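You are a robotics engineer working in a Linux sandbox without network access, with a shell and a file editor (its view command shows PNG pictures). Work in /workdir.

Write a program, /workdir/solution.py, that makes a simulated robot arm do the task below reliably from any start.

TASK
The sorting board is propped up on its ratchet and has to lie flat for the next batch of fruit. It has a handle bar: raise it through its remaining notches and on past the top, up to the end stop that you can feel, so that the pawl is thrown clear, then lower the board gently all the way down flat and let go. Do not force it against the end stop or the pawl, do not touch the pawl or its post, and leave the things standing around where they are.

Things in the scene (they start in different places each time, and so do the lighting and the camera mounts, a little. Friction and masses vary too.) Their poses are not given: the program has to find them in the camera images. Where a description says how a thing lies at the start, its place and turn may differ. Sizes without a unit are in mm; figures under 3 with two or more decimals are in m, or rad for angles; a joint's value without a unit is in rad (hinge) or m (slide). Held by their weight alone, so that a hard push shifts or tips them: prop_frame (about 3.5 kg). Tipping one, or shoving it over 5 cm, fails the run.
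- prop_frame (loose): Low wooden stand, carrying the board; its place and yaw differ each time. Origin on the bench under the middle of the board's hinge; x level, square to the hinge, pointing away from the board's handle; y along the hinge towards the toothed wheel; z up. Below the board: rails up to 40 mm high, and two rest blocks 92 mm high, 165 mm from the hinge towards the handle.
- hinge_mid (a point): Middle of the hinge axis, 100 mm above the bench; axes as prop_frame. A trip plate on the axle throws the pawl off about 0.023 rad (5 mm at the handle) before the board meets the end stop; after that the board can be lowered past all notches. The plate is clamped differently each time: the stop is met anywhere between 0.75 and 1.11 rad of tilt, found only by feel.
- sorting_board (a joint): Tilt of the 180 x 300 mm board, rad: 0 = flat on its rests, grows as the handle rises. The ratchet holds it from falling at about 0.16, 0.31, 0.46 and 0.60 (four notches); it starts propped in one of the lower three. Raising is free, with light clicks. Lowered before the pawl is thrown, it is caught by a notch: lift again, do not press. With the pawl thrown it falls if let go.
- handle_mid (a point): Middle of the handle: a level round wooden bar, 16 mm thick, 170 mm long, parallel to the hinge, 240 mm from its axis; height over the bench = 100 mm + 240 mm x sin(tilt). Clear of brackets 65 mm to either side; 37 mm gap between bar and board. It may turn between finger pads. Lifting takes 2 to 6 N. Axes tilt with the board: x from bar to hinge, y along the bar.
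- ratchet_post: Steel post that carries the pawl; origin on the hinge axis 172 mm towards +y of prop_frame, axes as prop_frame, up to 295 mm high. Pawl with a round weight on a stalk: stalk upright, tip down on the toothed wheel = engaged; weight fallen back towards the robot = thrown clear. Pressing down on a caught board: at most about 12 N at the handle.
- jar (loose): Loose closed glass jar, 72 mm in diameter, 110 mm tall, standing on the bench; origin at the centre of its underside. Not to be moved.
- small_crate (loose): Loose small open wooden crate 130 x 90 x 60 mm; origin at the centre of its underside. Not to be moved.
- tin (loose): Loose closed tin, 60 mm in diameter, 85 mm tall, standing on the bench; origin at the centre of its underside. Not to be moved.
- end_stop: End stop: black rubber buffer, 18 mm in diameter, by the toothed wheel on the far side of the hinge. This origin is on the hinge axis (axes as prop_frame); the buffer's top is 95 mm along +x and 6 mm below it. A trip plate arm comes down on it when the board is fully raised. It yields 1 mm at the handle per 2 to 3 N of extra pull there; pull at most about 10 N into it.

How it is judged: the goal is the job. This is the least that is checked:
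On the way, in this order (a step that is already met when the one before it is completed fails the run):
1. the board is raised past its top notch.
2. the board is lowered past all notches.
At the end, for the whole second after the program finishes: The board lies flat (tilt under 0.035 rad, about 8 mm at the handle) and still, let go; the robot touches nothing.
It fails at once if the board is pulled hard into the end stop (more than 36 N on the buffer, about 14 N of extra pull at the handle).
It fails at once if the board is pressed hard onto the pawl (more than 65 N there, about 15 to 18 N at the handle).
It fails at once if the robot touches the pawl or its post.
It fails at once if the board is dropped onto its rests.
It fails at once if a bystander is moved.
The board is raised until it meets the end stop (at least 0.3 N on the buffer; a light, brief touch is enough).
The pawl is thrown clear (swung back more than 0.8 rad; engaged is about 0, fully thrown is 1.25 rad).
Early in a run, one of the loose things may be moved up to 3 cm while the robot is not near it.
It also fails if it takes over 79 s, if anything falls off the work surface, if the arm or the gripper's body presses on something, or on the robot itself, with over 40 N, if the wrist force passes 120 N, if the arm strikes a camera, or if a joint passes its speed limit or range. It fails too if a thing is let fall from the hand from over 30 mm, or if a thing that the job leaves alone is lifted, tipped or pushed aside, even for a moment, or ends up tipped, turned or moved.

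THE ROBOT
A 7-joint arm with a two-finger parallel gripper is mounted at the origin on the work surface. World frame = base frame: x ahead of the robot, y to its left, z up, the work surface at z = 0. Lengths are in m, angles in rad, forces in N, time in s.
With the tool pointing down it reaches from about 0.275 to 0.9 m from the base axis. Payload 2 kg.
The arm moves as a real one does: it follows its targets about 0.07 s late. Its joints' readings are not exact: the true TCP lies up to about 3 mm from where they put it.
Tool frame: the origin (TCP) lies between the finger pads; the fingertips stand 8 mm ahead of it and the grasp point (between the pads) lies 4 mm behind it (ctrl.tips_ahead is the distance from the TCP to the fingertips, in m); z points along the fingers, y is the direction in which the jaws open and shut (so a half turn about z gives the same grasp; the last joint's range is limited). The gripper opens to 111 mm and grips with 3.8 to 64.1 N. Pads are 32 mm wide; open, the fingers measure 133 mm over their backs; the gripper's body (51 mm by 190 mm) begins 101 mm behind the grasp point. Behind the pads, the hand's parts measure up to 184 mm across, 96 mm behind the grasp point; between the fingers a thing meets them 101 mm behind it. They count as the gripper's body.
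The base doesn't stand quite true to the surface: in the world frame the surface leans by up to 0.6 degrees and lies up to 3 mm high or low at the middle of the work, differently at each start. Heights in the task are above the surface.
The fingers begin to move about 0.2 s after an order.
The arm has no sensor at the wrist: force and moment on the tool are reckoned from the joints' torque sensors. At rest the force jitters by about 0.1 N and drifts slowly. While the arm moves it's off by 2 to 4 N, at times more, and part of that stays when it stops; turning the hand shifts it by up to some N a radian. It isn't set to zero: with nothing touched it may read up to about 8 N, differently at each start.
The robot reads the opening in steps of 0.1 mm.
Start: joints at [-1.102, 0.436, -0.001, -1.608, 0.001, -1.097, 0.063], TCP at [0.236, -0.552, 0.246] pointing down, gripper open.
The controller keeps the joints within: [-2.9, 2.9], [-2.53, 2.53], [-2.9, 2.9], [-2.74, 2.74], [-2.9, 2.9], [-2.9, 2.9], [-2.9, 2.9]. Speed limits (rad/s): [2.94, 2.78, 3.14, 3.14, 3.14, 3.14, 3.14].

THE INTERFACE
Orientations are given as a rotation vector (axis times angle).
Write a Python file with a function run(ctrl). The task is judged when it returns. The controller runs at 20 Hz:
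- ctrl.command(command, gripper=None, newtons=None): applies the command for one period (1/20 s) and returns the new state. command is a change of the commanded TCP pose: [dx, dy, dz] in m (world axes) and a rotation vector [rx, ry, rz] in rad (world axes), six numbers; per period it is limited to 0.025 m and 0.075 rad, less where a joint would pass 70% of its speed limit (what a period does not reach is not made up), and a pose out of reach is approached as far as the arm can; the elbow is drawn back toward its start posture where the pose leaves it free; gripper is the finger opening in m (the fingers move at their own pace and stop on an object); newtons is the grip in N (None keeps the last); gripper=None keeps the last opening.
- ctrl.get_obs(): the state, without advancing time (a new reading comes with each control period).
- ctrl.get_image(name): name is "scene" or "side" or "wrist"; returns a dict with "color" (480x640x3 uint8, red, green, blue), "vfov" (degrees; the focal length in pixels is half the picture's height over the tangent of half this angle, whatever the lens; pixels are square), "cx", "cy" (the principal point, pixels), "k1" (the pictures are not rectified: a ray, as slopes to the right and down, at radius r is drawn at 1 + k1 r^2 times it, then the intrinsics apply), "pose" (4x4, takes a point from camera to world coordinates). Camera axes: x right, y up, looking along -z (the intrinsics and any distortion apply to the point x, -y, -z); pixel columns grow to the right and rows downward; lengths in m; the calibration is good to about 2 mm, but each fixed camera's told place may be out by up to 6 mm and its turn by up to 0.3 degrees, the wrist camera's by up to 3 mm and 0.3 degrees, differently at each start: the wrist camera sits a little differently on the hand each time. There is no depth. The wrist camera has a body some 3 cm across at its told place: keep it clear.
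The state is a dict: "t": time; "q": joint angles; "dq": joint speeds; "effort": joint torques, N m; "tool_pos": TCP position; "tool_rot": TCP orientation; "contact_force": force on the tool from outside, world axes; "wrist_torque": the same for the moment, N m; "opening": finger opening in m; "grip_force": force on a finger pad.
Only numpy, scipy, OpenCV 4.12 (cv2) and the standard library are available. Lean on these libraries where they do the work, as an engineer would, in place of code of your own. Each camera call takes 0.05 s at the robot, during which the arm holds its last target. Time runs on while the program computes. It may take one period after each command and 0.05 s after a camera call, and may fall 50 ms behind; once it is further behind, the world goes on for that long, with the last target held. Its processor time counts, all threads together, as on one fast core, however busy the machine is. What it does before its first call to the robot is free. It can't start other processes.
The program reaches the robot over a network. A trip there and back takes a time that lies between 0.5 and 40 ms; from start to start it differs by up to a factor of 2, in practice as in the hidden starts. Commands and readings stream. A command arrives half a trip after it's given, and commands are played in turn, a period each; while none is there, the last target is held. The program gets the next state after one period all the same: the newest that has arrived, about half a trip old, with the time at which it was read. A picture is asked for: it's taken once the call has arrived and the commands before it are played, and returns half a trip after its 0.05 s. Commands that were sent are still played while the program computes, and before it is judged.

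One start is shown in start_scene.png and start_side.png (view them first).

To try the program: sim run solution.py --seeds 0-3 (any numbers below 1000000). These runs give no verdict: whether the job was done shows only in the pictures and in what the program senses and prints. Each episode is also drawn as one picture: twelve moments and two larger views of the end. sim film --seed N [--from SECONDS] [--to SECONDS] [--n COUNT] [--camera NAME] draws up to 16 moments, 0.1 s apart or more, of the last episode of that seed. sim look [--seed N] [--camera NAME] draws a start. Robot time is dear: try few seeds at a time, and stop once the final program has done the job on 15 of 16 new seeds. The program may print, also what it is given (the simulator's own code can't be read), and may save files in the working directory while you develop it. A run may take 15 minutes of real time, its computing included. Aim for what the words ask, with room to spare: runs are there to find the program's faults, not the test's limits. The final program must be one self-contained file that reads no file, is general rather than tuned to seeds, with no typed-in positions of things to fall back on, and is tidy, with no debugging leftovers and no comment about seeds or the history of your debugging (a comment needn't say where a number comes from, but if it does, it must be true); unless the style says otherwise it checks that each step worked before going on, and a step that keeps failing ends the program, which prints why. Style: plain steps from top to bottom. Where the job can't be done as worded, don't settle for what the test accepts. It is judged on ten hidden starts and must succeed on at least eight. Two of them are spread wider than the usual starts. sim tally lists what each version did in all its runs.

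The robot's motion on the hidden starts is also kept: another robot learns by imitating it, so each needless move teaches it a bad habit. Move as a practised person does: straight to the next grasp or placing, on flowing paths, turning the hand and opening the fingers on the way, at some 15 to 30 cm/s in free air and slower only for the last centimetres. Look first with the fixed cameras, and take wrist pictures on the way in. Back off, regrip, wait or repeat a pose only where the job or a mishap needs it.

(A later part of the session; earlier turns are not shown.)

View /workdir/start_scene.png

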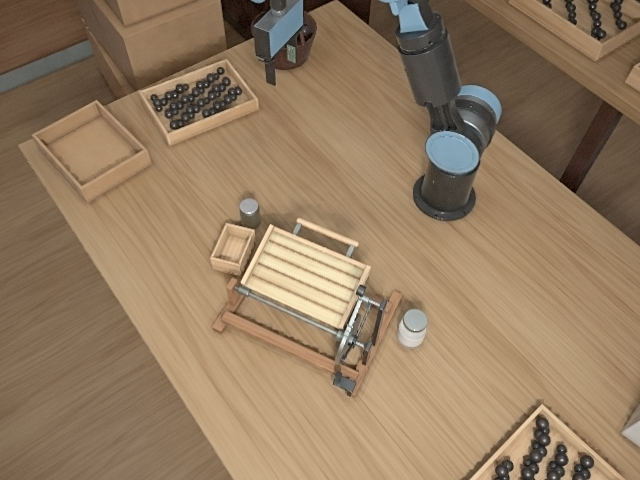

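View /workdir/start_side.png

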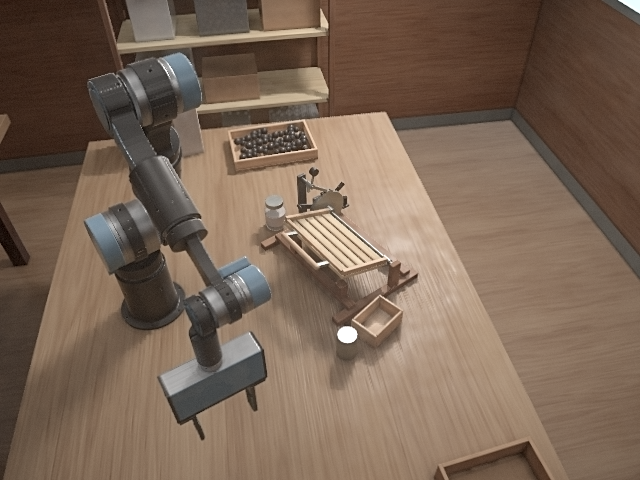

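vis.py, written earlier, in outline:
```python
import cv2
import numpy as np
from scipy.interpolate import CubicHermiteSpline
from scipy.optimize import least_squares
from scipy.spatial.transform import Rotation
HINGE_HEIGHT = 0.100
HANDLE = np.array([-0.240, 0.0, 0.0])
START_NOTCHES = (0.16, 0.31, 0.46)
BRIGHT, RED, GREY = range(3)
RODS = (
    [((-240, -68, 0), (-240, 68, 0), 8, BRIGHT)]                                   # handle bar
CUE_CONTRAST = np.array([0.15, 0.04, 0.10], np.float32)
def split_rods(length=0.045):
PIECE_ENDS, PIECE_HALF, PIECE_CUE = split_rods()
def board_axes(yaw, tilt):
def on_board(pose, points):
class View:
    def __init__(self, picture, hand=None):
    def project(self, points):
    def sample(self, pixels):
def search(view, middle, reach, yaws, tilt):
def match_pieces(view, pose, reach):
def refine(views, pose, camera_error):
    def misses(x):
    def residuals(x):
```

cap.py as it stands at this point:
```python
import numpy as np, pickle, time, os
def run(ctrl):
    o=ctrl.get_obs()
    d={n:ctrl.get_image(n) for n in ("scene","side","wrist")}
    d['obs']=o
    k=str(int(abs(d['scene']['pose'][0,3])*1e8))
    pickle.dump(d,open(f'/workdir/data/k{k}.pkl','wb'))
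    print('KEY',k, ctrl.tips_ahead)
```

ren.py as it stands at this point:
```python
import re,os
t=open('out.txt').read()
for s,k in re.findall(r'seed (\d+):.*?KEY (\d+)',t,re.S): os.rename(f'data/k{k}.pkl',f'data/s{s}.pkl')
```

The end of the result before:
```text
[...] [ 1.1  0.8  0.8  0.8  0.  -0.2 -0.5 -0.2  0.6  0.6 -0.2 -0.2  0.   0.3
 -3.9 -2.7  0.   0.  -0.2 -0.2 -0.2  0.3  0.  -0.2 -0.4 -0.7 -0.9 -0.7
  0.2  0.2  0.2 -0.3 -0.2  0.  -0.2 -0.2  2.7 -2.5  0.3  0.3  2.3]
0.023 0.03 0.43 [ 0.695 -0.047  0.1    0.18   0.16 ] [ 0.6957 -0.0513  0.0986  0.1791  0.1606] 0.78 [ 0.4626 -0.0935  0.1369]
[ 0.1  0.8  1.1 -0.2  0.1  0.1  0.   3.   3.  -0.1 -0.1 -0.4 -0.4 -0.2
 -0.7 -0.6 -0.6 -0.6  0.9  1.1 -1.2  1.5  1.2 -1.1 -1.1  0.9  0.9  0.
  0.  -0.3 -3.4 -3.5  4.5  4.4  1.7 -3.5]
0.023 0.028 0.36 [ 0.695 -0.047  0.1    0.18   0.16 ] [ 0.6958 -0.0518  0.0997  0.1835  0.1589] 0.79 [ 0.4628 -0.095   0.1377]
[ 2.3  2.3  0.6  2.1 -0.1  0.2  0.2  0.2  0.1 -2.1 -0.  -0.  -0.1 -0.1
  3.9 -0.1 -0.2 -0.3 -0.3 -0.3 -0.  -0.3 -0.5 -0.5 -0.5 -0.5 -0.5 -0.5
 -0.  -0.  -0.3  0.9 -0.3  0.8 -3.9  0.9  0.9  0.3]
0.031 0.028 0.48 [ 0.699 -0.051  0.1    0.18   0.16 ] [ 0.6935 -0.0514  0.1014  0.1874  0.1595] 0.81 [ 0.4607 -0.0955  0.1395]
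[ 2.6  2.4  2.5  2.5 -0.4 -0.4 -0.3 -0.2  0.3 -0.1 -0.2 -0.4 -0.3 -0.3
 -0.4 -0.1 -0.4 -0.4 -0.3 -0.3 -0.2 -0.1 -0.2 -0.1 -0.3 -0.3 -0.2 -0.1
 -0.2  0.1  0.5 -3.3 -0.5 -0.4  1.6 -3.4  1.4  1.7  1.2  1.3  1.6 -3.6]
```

```bash
cd /workdir; cat > mot.py <<'E'


class Failed(Exception):
    """A step of the job did not work."""


def find_board(ctrl):
    views = [View(ctrl.get_image(name)) for name in ("scene", "side")]
    guesses = [search(views[0], [.55, 0], 0.32, np.arange(-1.2, 1.21, 0.08), tilt)[1] for tilt in START_NOTCHES]
    pose, agreement = max((refine(views, guess, 0.005) for guess in guesses), key=lambda fit: fit[1])
    print('fixed', pose.round(4), agreement)
    return pose


def look_closer(arm, pose):
    picture = arm.ctrl.get_image("wrist")
    view = View(picture, hand_outline(arm.ctrl.get_obs()))
    guess = search(view, on_board(pose, HANDLE / 2), 0.05, pose[3] + np.arange(-0.16, 0.17, 0.08), pose[4])[1]
    pose, agreement = refine([view], guess, 0.002)
    print('wrist', pose.round(4), agreement, on_board(pose, HANDLE).round(4), arm.state['t'])
    return pose


DT = 0.05
HAND_DOWN = Rotation.from_matrix([[0, -1, 0], [-1, 0, 0], [0, 0, -1]])
BAR_DEPTH = 0.010
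OPEN = 0.040
GRIP = 25


class Arm:
    def __init__(self, ctrl):
        self.ctrl, self.state = ctrl, ctrl.get_obs()
        self.pos, self.rot = self.state["tool_pos"].copy(), Rotation.from_rotvec(self.state["tool_rot"])
        self.velocity = np.zeros(3)

    def step(self, pos, rot, **fingers):
        self.state = self.ctrl.command(np.r_[pos - self.pos, (rot * self.rot.inv()).as_rotvec()], **fingers)
        self.velocity, self.pos, self.rot = (pos - self.pos) / DT, pos, rot

    def glide(self, pos, rot, seconds, end_velocity=(0, 0, 0), **fingers):
        path = CubicHermiteSpline([0, 1], [self.pos, pos], np.array([self.velocity, end_velocity]) * seconds)
        start, turn = self.rot, (rot * self.rot.inv()).as_rotvec()
        for s in np.linspace(0, 1, round(seconds / DT) + 1)[1:]:
            self.step(path(s), Rotation.from_rotvec(turn * s * s * (3 - 2 * s)) * start, **fingers)


def hand_pose(pose, back=0.0):
    distance = np.linalg.norm(on_board([*pose[:4], 0], HANDLE)[:2])
    lean = np.interp(pose[4], [0, 1.2], [np.interp(distance, [0.35, 0.48], [0, 0.3]), -0.6])
    rot = board_axes(pose[3], -lean) * HAND_DOWN
    return on_board(pose, HANDLE) + rot.apply([0, 0, BAR_DEPTH - back]), rot


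class Hold:
    def __init__(self, arm, pose):
        self.arm, self.pose, self.rate = arm, pose.copy(), 0.0
        self.zero = arm.state["contact_force"]
        self.give = np.zeros(3)
        self.loads = []

    def step(self, rate, **fingers):
        self.rate += np.clip(rate - self.rate, -0.075, 0.075)
        self.pose[4] += self.rate * DT
        axes = board_axes(*self.pose[3:])
        force = axes.inv().apply(self.arm.state["contact_force"] - self.zero)
        self.give[:2] += 2e-5 * (force - force.clip(-2, 2))[:2]
        pos, rot = hand_pose(self.pose)
        self.arm.step(pos + axes.apply(self.give), rot, **fingers)
        force = axes.inv().apply(self.arm.state["contact_force"] - self.zero)
        self.loads.append(-force[2])
        TR.append([self.arm.state['t'], self.pose[4], *force, *self.give[:2] * 1e3, self.arm.state['opening'] * 1e3, self.arm.state['grip_force']])

    def rise(self):
        return self.loads[-1] - np.median(self.loads[-25:-5])

TR = []
def run(ctrl):
    arm = Arm(ctrl)
    pose = find_board(ctrl)
    pos, rot = hand_pose(pose, 0.12)
    arm.glide(pos, rot, np.linalg.norm(pos - arm.pos) / 0.22, rot.apply([0, 0, 0.10]), gripper=OPEN, newtons=5)
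    pose = look_closer(arm, pose)
    pos, rot = hand_pose(pose, 0.05)
    arm.glide(pos, rot, 0.7, rot.apply([0, 0, 0.06]))
    pose = look_closer(arm, pose)
    arm.glide(*hand_pose(pose), 1.0)
    for _ in range(3): arm.step(arm.pos, arm.rot)
    hold = Hold(arm, pose)
    for _ in range(20): hold.step(0, gripper=0.0)
    for _ in range(10): hold.step(0, newtons=GRIP)
    PIC('wrist')
    while hold.pose[4] < 1.15:
        hold.step(np.interp(hold.pose[4], [.55, .70], [.45, .05]))
        if hold.pose[4] > .72 and hold.rise() > 4.5: break
    print('stop', hold.pose[4])
    hold.rate=-.05
    for _ in range(10): hold.step(-.1)
    for _ in range(5): hold.step(0)
    PIC('wrist');PIC('scene');PIC('side')
    for _ in range(20): hold.step(-.05)
    while hold.pose[4] > -.05:
        hold.step(-np.interp(hold.pose[4], [.06, .2, .5,.57,.64,.75], [.05, .45,.45,.05,.05,.45]))
        if hold.rise() < -5: break
    print('down', hold.pose[4])
    hold.rate=0
    for _ in range(5): hold.step(0)
    PIC('wrist')
    if hold.pose[4]>.1: return
    for _ in range(12): hold.step(0, gripper=OPEN)
    arm.glide(arm.pos - arm.rot.apply([0, 0, .08]), arm.rot, .8)
E
cat > wrap.py <<'E'

import pickle as _p, traceback as _tb
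_run=run
def run(ctrl):
    global PIC
    log=[];pics=[]
    class C:
        tips_ahead=ctrl.tips_ahead
        def get_obs(s): return ctrl.get_obs()
        def command(s,c,**k):
            o=ctrl.command(c,**k);log.append((np.array(c),k,o));return o
        def get_image(s,n):
            p=ctrl.get_image(n);pics.append((n,p,ctrl.get_obs()));return p
    c=C();PIC=c.get_image
    try: _run(c)
    except Exception: print(_tb.format_exc())
    k=str(int(abs(pics[0][1]['pose'][0,3])*1e8));print('KEY',k)
    _p.dump(dict(log=log,pics=pics,tr=globals().get('TR')),open(f'/workdir/data/k{k}.pkl','wb'))
E
sed -i "s#data/s{s}#data/r{s}#" ren.py
cat > plot.py <<'E'
import pickle,sys,cv2,numpy as np
def plot(t,series,h=330,w=1800,title=''):
    im=np.full((h,w,3),255,'u1');lo=min(np.min(s) for s in series.values());hi=max(np.max(s) for s in series.values())
    X=lambda x:((x-t[0])/(t[-1]-t[0])*(w-50)+40);Y=lambda y:h-15-(y-lo)/(hi-lo)*(h-30)
    for y in range(int(lo),int(hi)+1):
        if y%2==0: cv2.line(im,(40,int(Y(y))),(w,int(Y(y))),(220,)*3);cv2.putText(im,str(y),(2,int(Y(y))+4),0,.4,(0,0,0))
    for x in range(int(t[0])+1,int(t[-1])+1): cv2.line(im,(int(X(x)),0),(int(X(x)),h),(220,)*3);cv2.putText(im,str(x),(int(X(x)),h-2),0,.4,(0,0,0))
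    for i,((k,s),c) in enumerate(zip(series.items(),[(0,0,255),(0,160,0),(255,0,0),(0,0,0),(200,0,200),(0,150,200)])):
        cv2.polylines(im,[np.c_[X(t),Y(s)].astype('i4')],False,c,1,16);cv2.putText(im,k,(120+i*110,14),0,.5,c)
    cv2.putText(im,title,(45,14),0,.5,(0,0,0));return im
ims=[]
for s in sys.argv[1:]:
    T=np.array(pickle.load(open(f'data/r{s}.pkl','rb'))['tr'])
    ims.append(plot(T[:,0],{'radial':T[:,2],'lateral':T[:,3],'load':-T[:,4],'tilt*10':T[:,1]*10,'give x':T[:,5],'give y':T[:,6]},h=max(300,700//len(sys.argv[1:])),title=s))
cv2.imwrite('z.png',np.vstack(ims))
E
cat vis.py mot.py wrap.py > dev.py; sim run dev.py --seeds 1 | tee out.txt; python3 ren.py; python3 plot.py 1
```

View /workdir/z.png

```text
seed 1: ran (21.22 s, 0.52 s of it while the program computed)
  peaks (forces smoothed over 0.04 s; joint_speed as a share of its limit): {'wrist_N': 39.12, 'joint_speed': 0.27}
  printed:
    fixed [ 0.6961 -0.0568  0.0993  0.1702  0.1608] 0.8863636363636364
    wrist [ 0.6959 -0.0526  0.0993  0.18    0.1581] 0.9090909090909091 [ 0.4627 -0.095   0.1371] 2.9
    wrist [ 0.6958 -0.0539  0.0993  0.1792  0.1597] 0.9166666666666666 [ 0.4626 -0.0962  0.1374] 3.6833
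    stop 0.8470009059995776
    down 0.001716896225332925
    KEY 107327485
seed 1 drawn, picture: /workdir/pics/film_24_1.png
1 run
```

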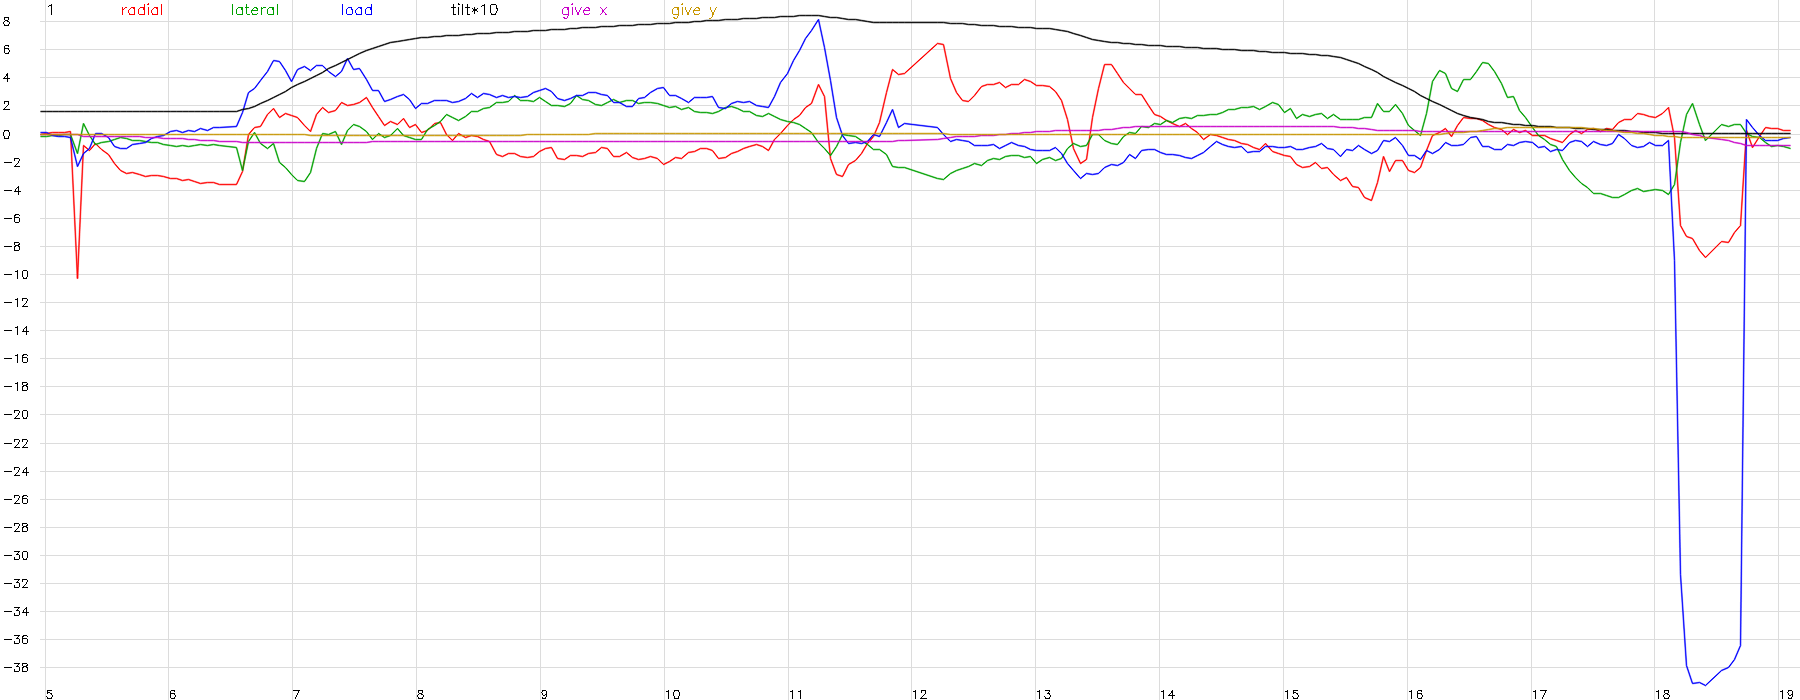

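View /workdir/pics/film_24_1.png

```bash
cd /workdir; python3 - <<'E'
import pickle,cv2,numpy as np
np.set_printoptions(suppress=True,linewidth=150)
d=pickle.load(open('data/r1.pkl','rb'))
I=[p[1]['color'][...,::-1] for p in d['pics']]
print([(p[0],p[2]['t']) for p in d['pics']])
I=I[2:];I+= [I[0]*0]*(9-len(I))
cv2.imwrite('z.png',np.vstack([np.hstack(I[i:i+3]) for i in (0,3,6)]))
T=np.array(d['tr']);print(T[:34].round(2));print(T[(T[:,0]>17.9)].round(3))
print(np.array([np.r_[o['t'],o['q']] for _,_,o in d['log'][::20]]).round(2))
E
```

View /workdir/z.png

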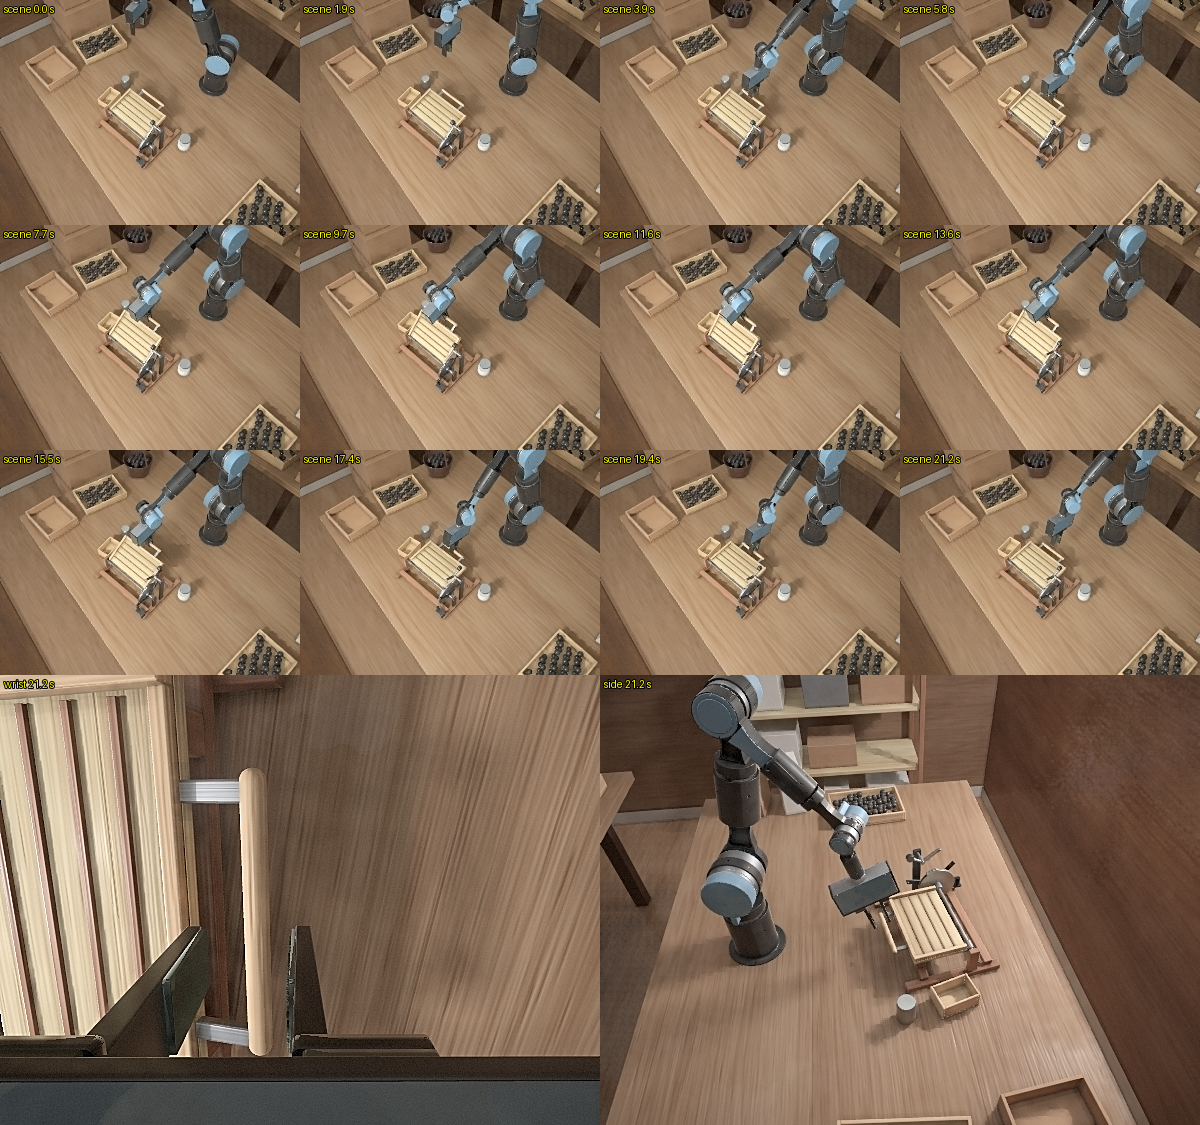

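```text
[('scene', 0.0667), ('side', 0.1333), ('wrist', 2.9833), ('wrist', 3.7583), ('wrist', 6.4917), ('wrist', 12.0167), ('scene', 12.0917), ('side', 12.1583), ('wrist', 18.4917)]
[[  4.96   0.16  -0.    -0.18  -0.14   0.     0.    40.02   0.  ]
 [  5.01   0.16   0.04  -0.17  -0.11   0.     0.    40.02   0.  ]
 [  5.06   0.16   0.11  -0.09   0.09   0.     0.    40.02   0.  ]
 [  5.11   0.16   0.12  -0.12   0.17   0.     0.    40.02   0.  ]
 [  5.16   0.16   0.14  -0.03   0.16   0.     0.    37.94   0.  ]
 [  5.21   0.16   0.19  -0.01   0.27   0.     0.    28.3    0.  ]
 [  5.26   0.16 -10.31  -1.38   2.35   0.     0.    16.47   5.08]
 [  5.31   0.16  -0.84   0.72   1.4   -0.17   0.    15.86   5.  ]
 [  5.36   0.16  -1.18  -0.1    1.03  -0.17   0.    15.86   5.  ]
 [  5.41   0.16  -0.7   -0.73  -0.02  -0.17   0.    15.86   5.  ]
 [  5.46   0.16  -1.09  -0.6   -0.    -0.17   0.    15.86   5.  ]
 [  5.51   0.16  -1.45  -0.56   0.26  -0.17   0.    15.86   5.  ]
 [  5.56   0.16  -2.07  -0.38   0.88  -0.17   0.    15.86   5.  ]
 [  5.61   0.16  -2.57  -0.27   1.04  -0.17   0.    15.86   5.  ]
 [  5.66   0.16  -2.78  -0.31   1.02  -0.18   0.    15.86   5.  ]
 [  5.71   0.16  -2.73  -0.46   0.75  -0.19   0.    15.86   5.  ]
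 [  5.76   0.16  -2.89  -0.45   0.69  -0.21   0.    15.86   5.  ]
 [  5.81   0.16  -3.01  -0.56   0.59  -0.23   0.    15.86   5.  ]
 [  5.86   0.16  -2.93  -0.64   0.34  -0.25   0.    15.86   5.  ]
 [  5.91   0.16  -2.98  -0.64   0.17  -0.27   0.    15.86   5.  ]
 [  5.96   0.16  -2.99  -0.73   0.12  -0.29   0.    15.49  25.01]
 [  6.01   0.16  -3.13  -0.8   -0.15  -0.31   0.    15.49  25.  ]
 [  6.06   0.16  -3.19  -0.9   -0.23  -0.33   0.    15.49  25.01]
 [  6.11   0.16  -3.31  -0.81  -0.1   -0.35   0.    15.49  25.01]
 [  6.16   0.16  -3.23  -0.89  -0.22  -0.38   0.    15.49  25.01]
 [  6.21   0.16  -3.39  -0.84  -0.15  -0.4    0.    15.49  25.01]
 [  6.26   0.16  -3.49  -0.74  -0.37  -0.43   0.    15.49  25.01]
 [  6.31   0.16  -3.45  -0.85  -0.24  -0.46   0.    15.49  25.01]
 [  6.36   0.16  -3.43  -0.75  -0.44  -0.49   0.    15.49  25.01]
 [  6.41   0.16  -3.58  -0.83  -0.44  -0.52   0.    15.49  25.01]
 [  6.54   0.16  -3.58  -0.96  -0.52  -0.55   0.    15.49  25.01]
 [  6.59   0.17  -2.65  -2.62  -1.55  -0.58   0.    15.49  25.01]
 [  6.64   0.18  -0.03  -0.53  -2.94  -0.59  -0.01  15.49  25.02]
 [  6.69   0.2    0.45   0.1   -3.22  -0.59  -0.01  15.49  25.02]]
[[17.908  0.014  1.415 -4.098  0.898  0.196  0.011 15.494 24.997]
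 [17.958  0.012  1.243 -3.999  0.586  0.196 -0.031 15.494 24.996]
 [18.008  0.009  1.145 -3.923  0.798  0.196 -0.071 15.494 24.997]
 [18.058  0.007  1.46  -4.042  0.841  0.196 -0.11  15.494 24.996]
 [18.108  0.004  1.869 -4.288  0.494  0.196 -0.15  15.494 24.994]
 [18.158  0.002 -0.255 -3.577  9.01   0.196 -0.196 15.494 24.994]
 [18.208  0.002 -6.508 -0.589 31.332  0.196 -0.228 15.494 25.   ]
 [18.258  0.002 -7.328  1.389 37.814  0.106 -0.228 15.494 25.003]
 [18.308  0.002 -7.457  2.197 39.134 -0.    -0.228 15.494 25.004]
 [18.358  0.002 -8.316  0.698 39.034 -0.109 -0.224 15.494 25.002]
 [18.408  0.002 -8.791 -0.442 39.217 -0.236 -0.224 15.494 25.001]
 [18.542  0.002 -7.671  0.662 38.168 -0.372 -0.224 15.494 25.002]
 [18.592  0.002 -7.706  0.551 37.973 -0.485 -0.224 15.494 25.001]
 [18.642  0.002 -6.98   0.707 37.379 -0.599 -0.224 15.494 25.002]
 [18.692  0.002 -6.49   0.705 36.372 -0.699 -0.224 15.494 25.001]
 [18.742  0.002  0.252  0.041 -1.052 -0.788 -0.224 17.568  0.   ]
 [18.792  0.002 -0.99  -0.182 -0.472 -0.788 -0.224 27.206  0.   ]
 [18.842  0.002 -0.175 -0.247  0.129 -0.788 -0.224 35.502  0.   ]
 [18.892  0.002  0.49  -0.636  0.436 -0.788 -0.224 38.43   0.   ]
 [18.942  0.002  0.38  -0.855  0.451 -0.788 -0.224 39.406  0.   ]
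 [18.992  0.002  0.419 -0.824  0.474 -0.788 -0.224 39.772  0.   ]
 [19.042  0.002  0.257 -0.895  0.286 -0.788 -0.224 39.894  0.   ]
 [19.092  0.002  0.238 -1.028  0.271 -0.788 -0.224 40.016  0.   ]]
[[ 0.7  -1.1   0.44 -0.   -1.61  0.   -1.1   0.06]
 [ 1.7  -0.83  0.21 -0.   -1.87  0.06 -1.04  0.39]
 [ 2.7  -0.36  0.05  0.14 -2.06  0.07 -0.89  1.12]
 [ 3.86 -0.24  0.22  0.08 -2.15  0.06 -0.63  1.19]
 [ 4.86 -0.19  0.32  0.03 -2.17  0.09 -0.51  1.16]
 [ 5.86 -0.16  0.32 -0.01 -2.16  0.11 -0.51  1.13]
 [ 6.94 -0.1   0.33 -0.05 -2.06  0.07 -0.68  1.19]
 [ 7.94 -0.04  0.43 -0.03 -1.68 -0.04 -1.24  1.34]
 [ 8.94 -0.04  0.46 -0.02 -1.6  -0.05 -1.33  1.35]
 [ 9.94 -0.04  0.48 -0.01 -1.54 -0.06 -1.4   1.36]
 [10.94 -0.04  0.51  0.01 -1.48 -0.07 -1.47  1.37]
 [11.94 -0.04  0.49 -0.   -1.53 -0.07 -1.42  1.37]
 [13.16 -0.04  0.47 -0.01 -1.58 -0.06 -1.36  1.36]
 [14.16 -0.04  0.41 -0.04 -1.71 -0.03 -1.19  1.33]
 [15.16 -0.04  0.39 -0.05 -1.77 -0.02 -1.12  1.32]
 [16.16 -0.07  0.33 -0.07 -2.04  0.06 -0.71  1.2 ]
 [17.16 -0.19  0.35 -0.   -2.23  0.24 -0.35  0.98]
 [18.16 -0.24  0.36  0.04 -2.26  0.31 -0.28  0.9 ]
 [19.24 -0.24  0.36  0.04 -2.27  0.33 -0.28  0.88]]
```

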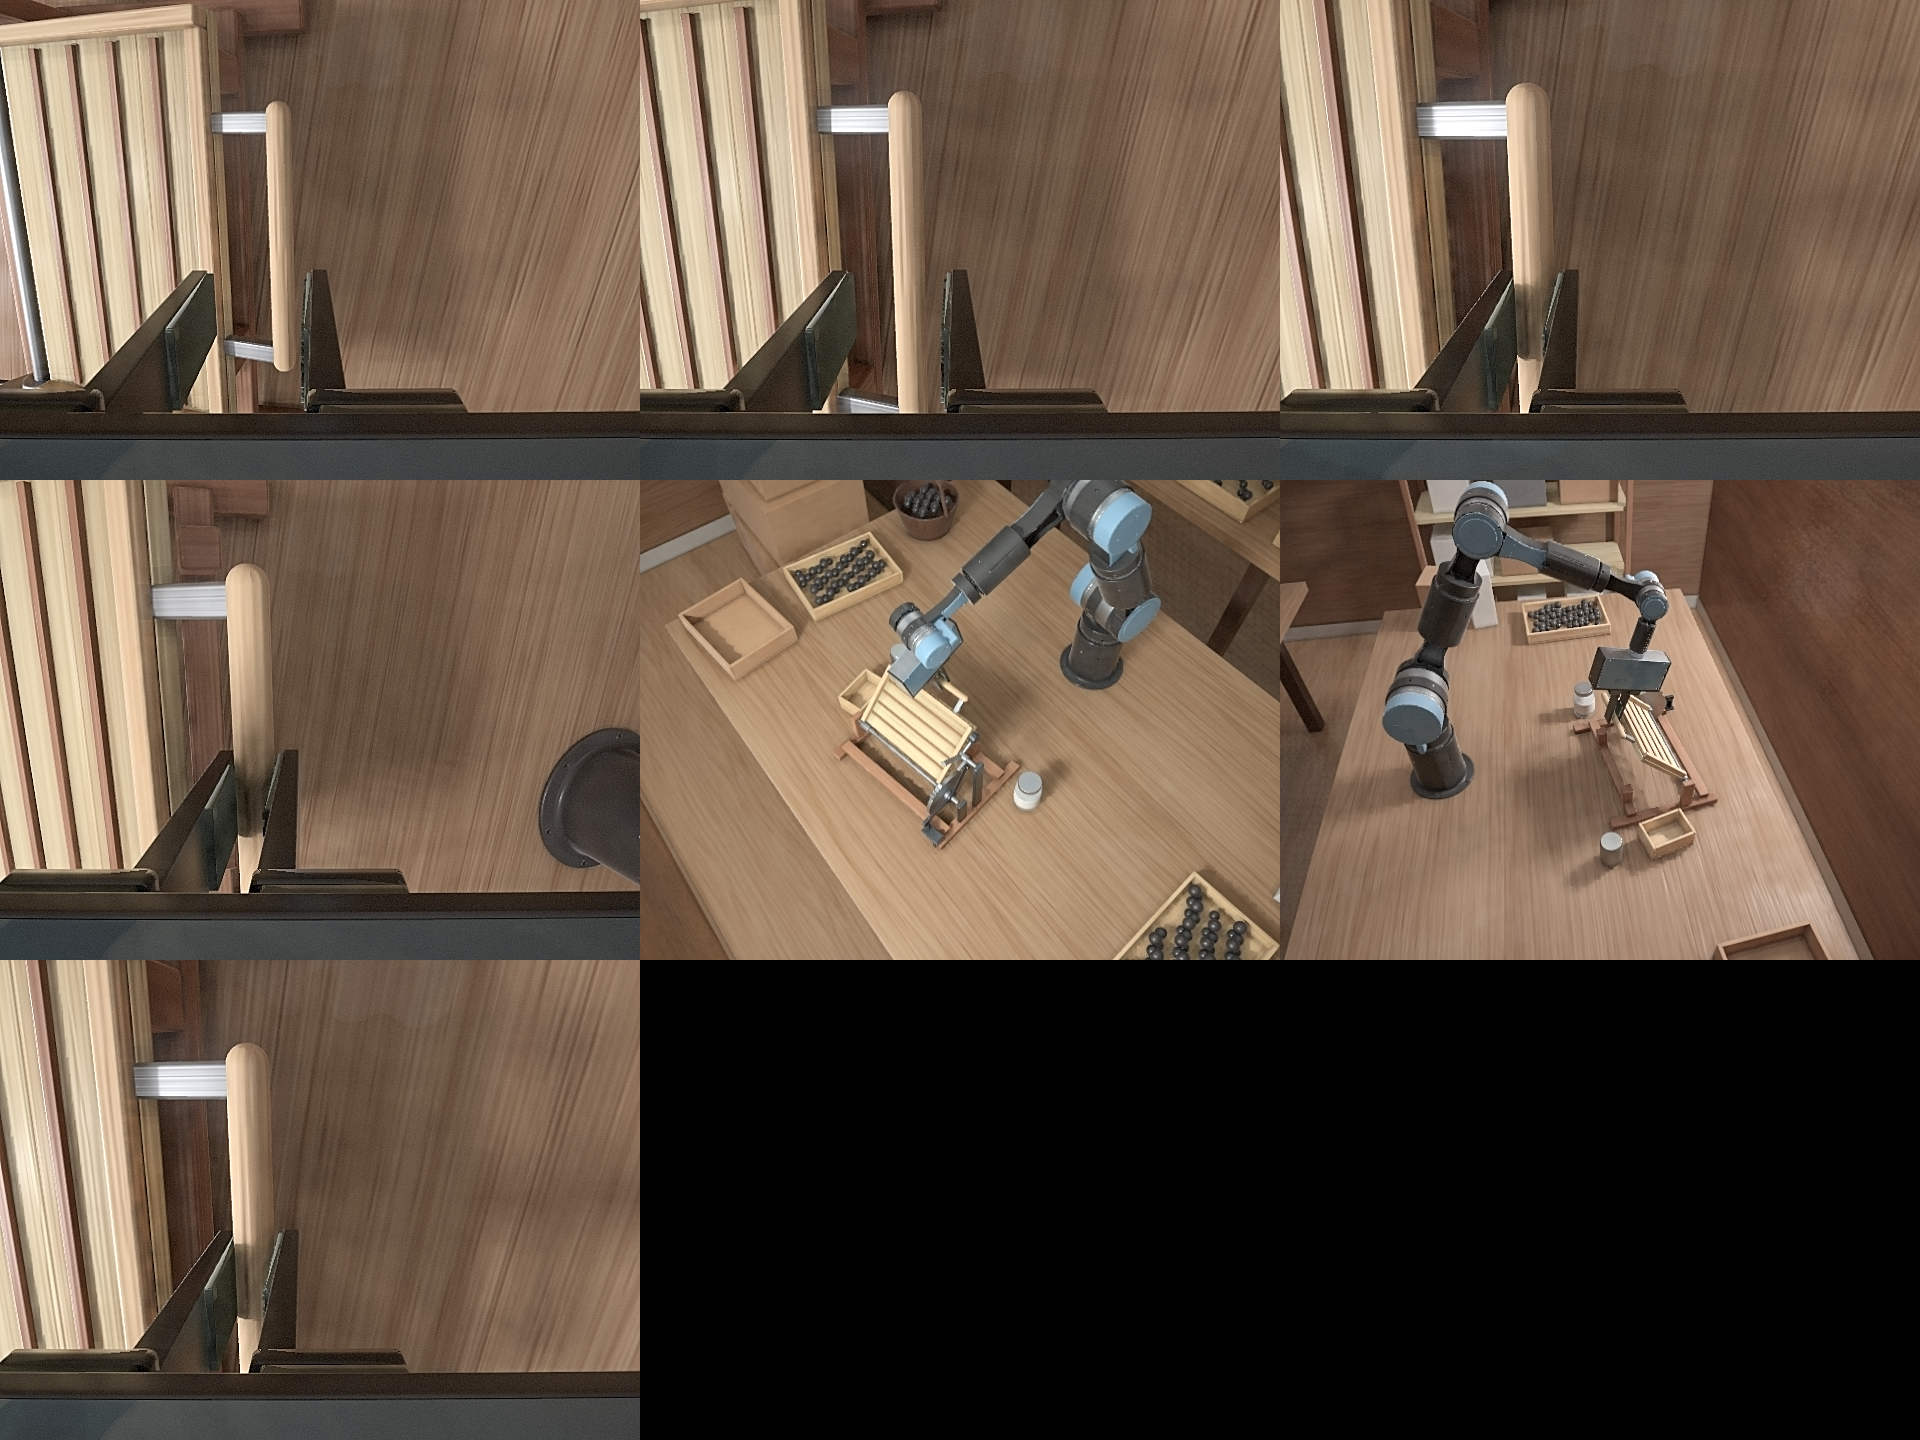

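```bash
cd /workdir; cat > tp.py <<'E'
from vis import *
import pickle
P=pickle.load(open('P1.pkl','rb'))
xs=np.arange(-.2,.1,.0005);zs=np.arange(.23,-.05,-.0005)
def rect(pic,p,y):
    v=View(pic);G=np.stack(np.broadcast_arrays(xs,y,zs[:,None]),-1)
    im=cv2.remap(pic['color'],v.project(on_board(np.r_[p[:4],0],G)).astype('f4'),None,cv2.INTER_CUBIC)[...,::-1].astype('f4')
    return im
acc=[[],[]]
for s in range(12):
    d=pickle.load(open(f'data/s{s}.pkl','rb'));x=P[s][1]
    for i,n in enumerate(('scene','side')): acc[i].append(rect(d[n],x[:5]+[*x[5+3*i:8+3*i],0,0],.172))
d=pickle.load(open('data/r1.pkl','rb'));x=P[1][1]
I=[np.mean(a,0) for a in acc]+[rect(d['pics'][6][1],x[:5]+[*x[5:8],0,0],.172)]
I=[np.ascontiguousarray(i.clip(0,255).astype('u1')) for i in I]
for im in I:
    for a in range(-200,100,50): cv2.line(im,((a+200)*2,0),((a+200)*2,600),(255,0,0));cv2.putText(im,str(a),((a+200)*2,550),0,.5,(255,255,255))
    for a in range(0,230,50): cv2.line(im,(0,(230-a)*2),(600,(230-a)*2),(255,0,0));cv2.putText(im,str(a),(0,(230-a)*2),0,.5,(255,255,255))
cv2.imwrite('z.png',np.hstack(I))
E
python3 tp.py
```

View /workdir/z.png

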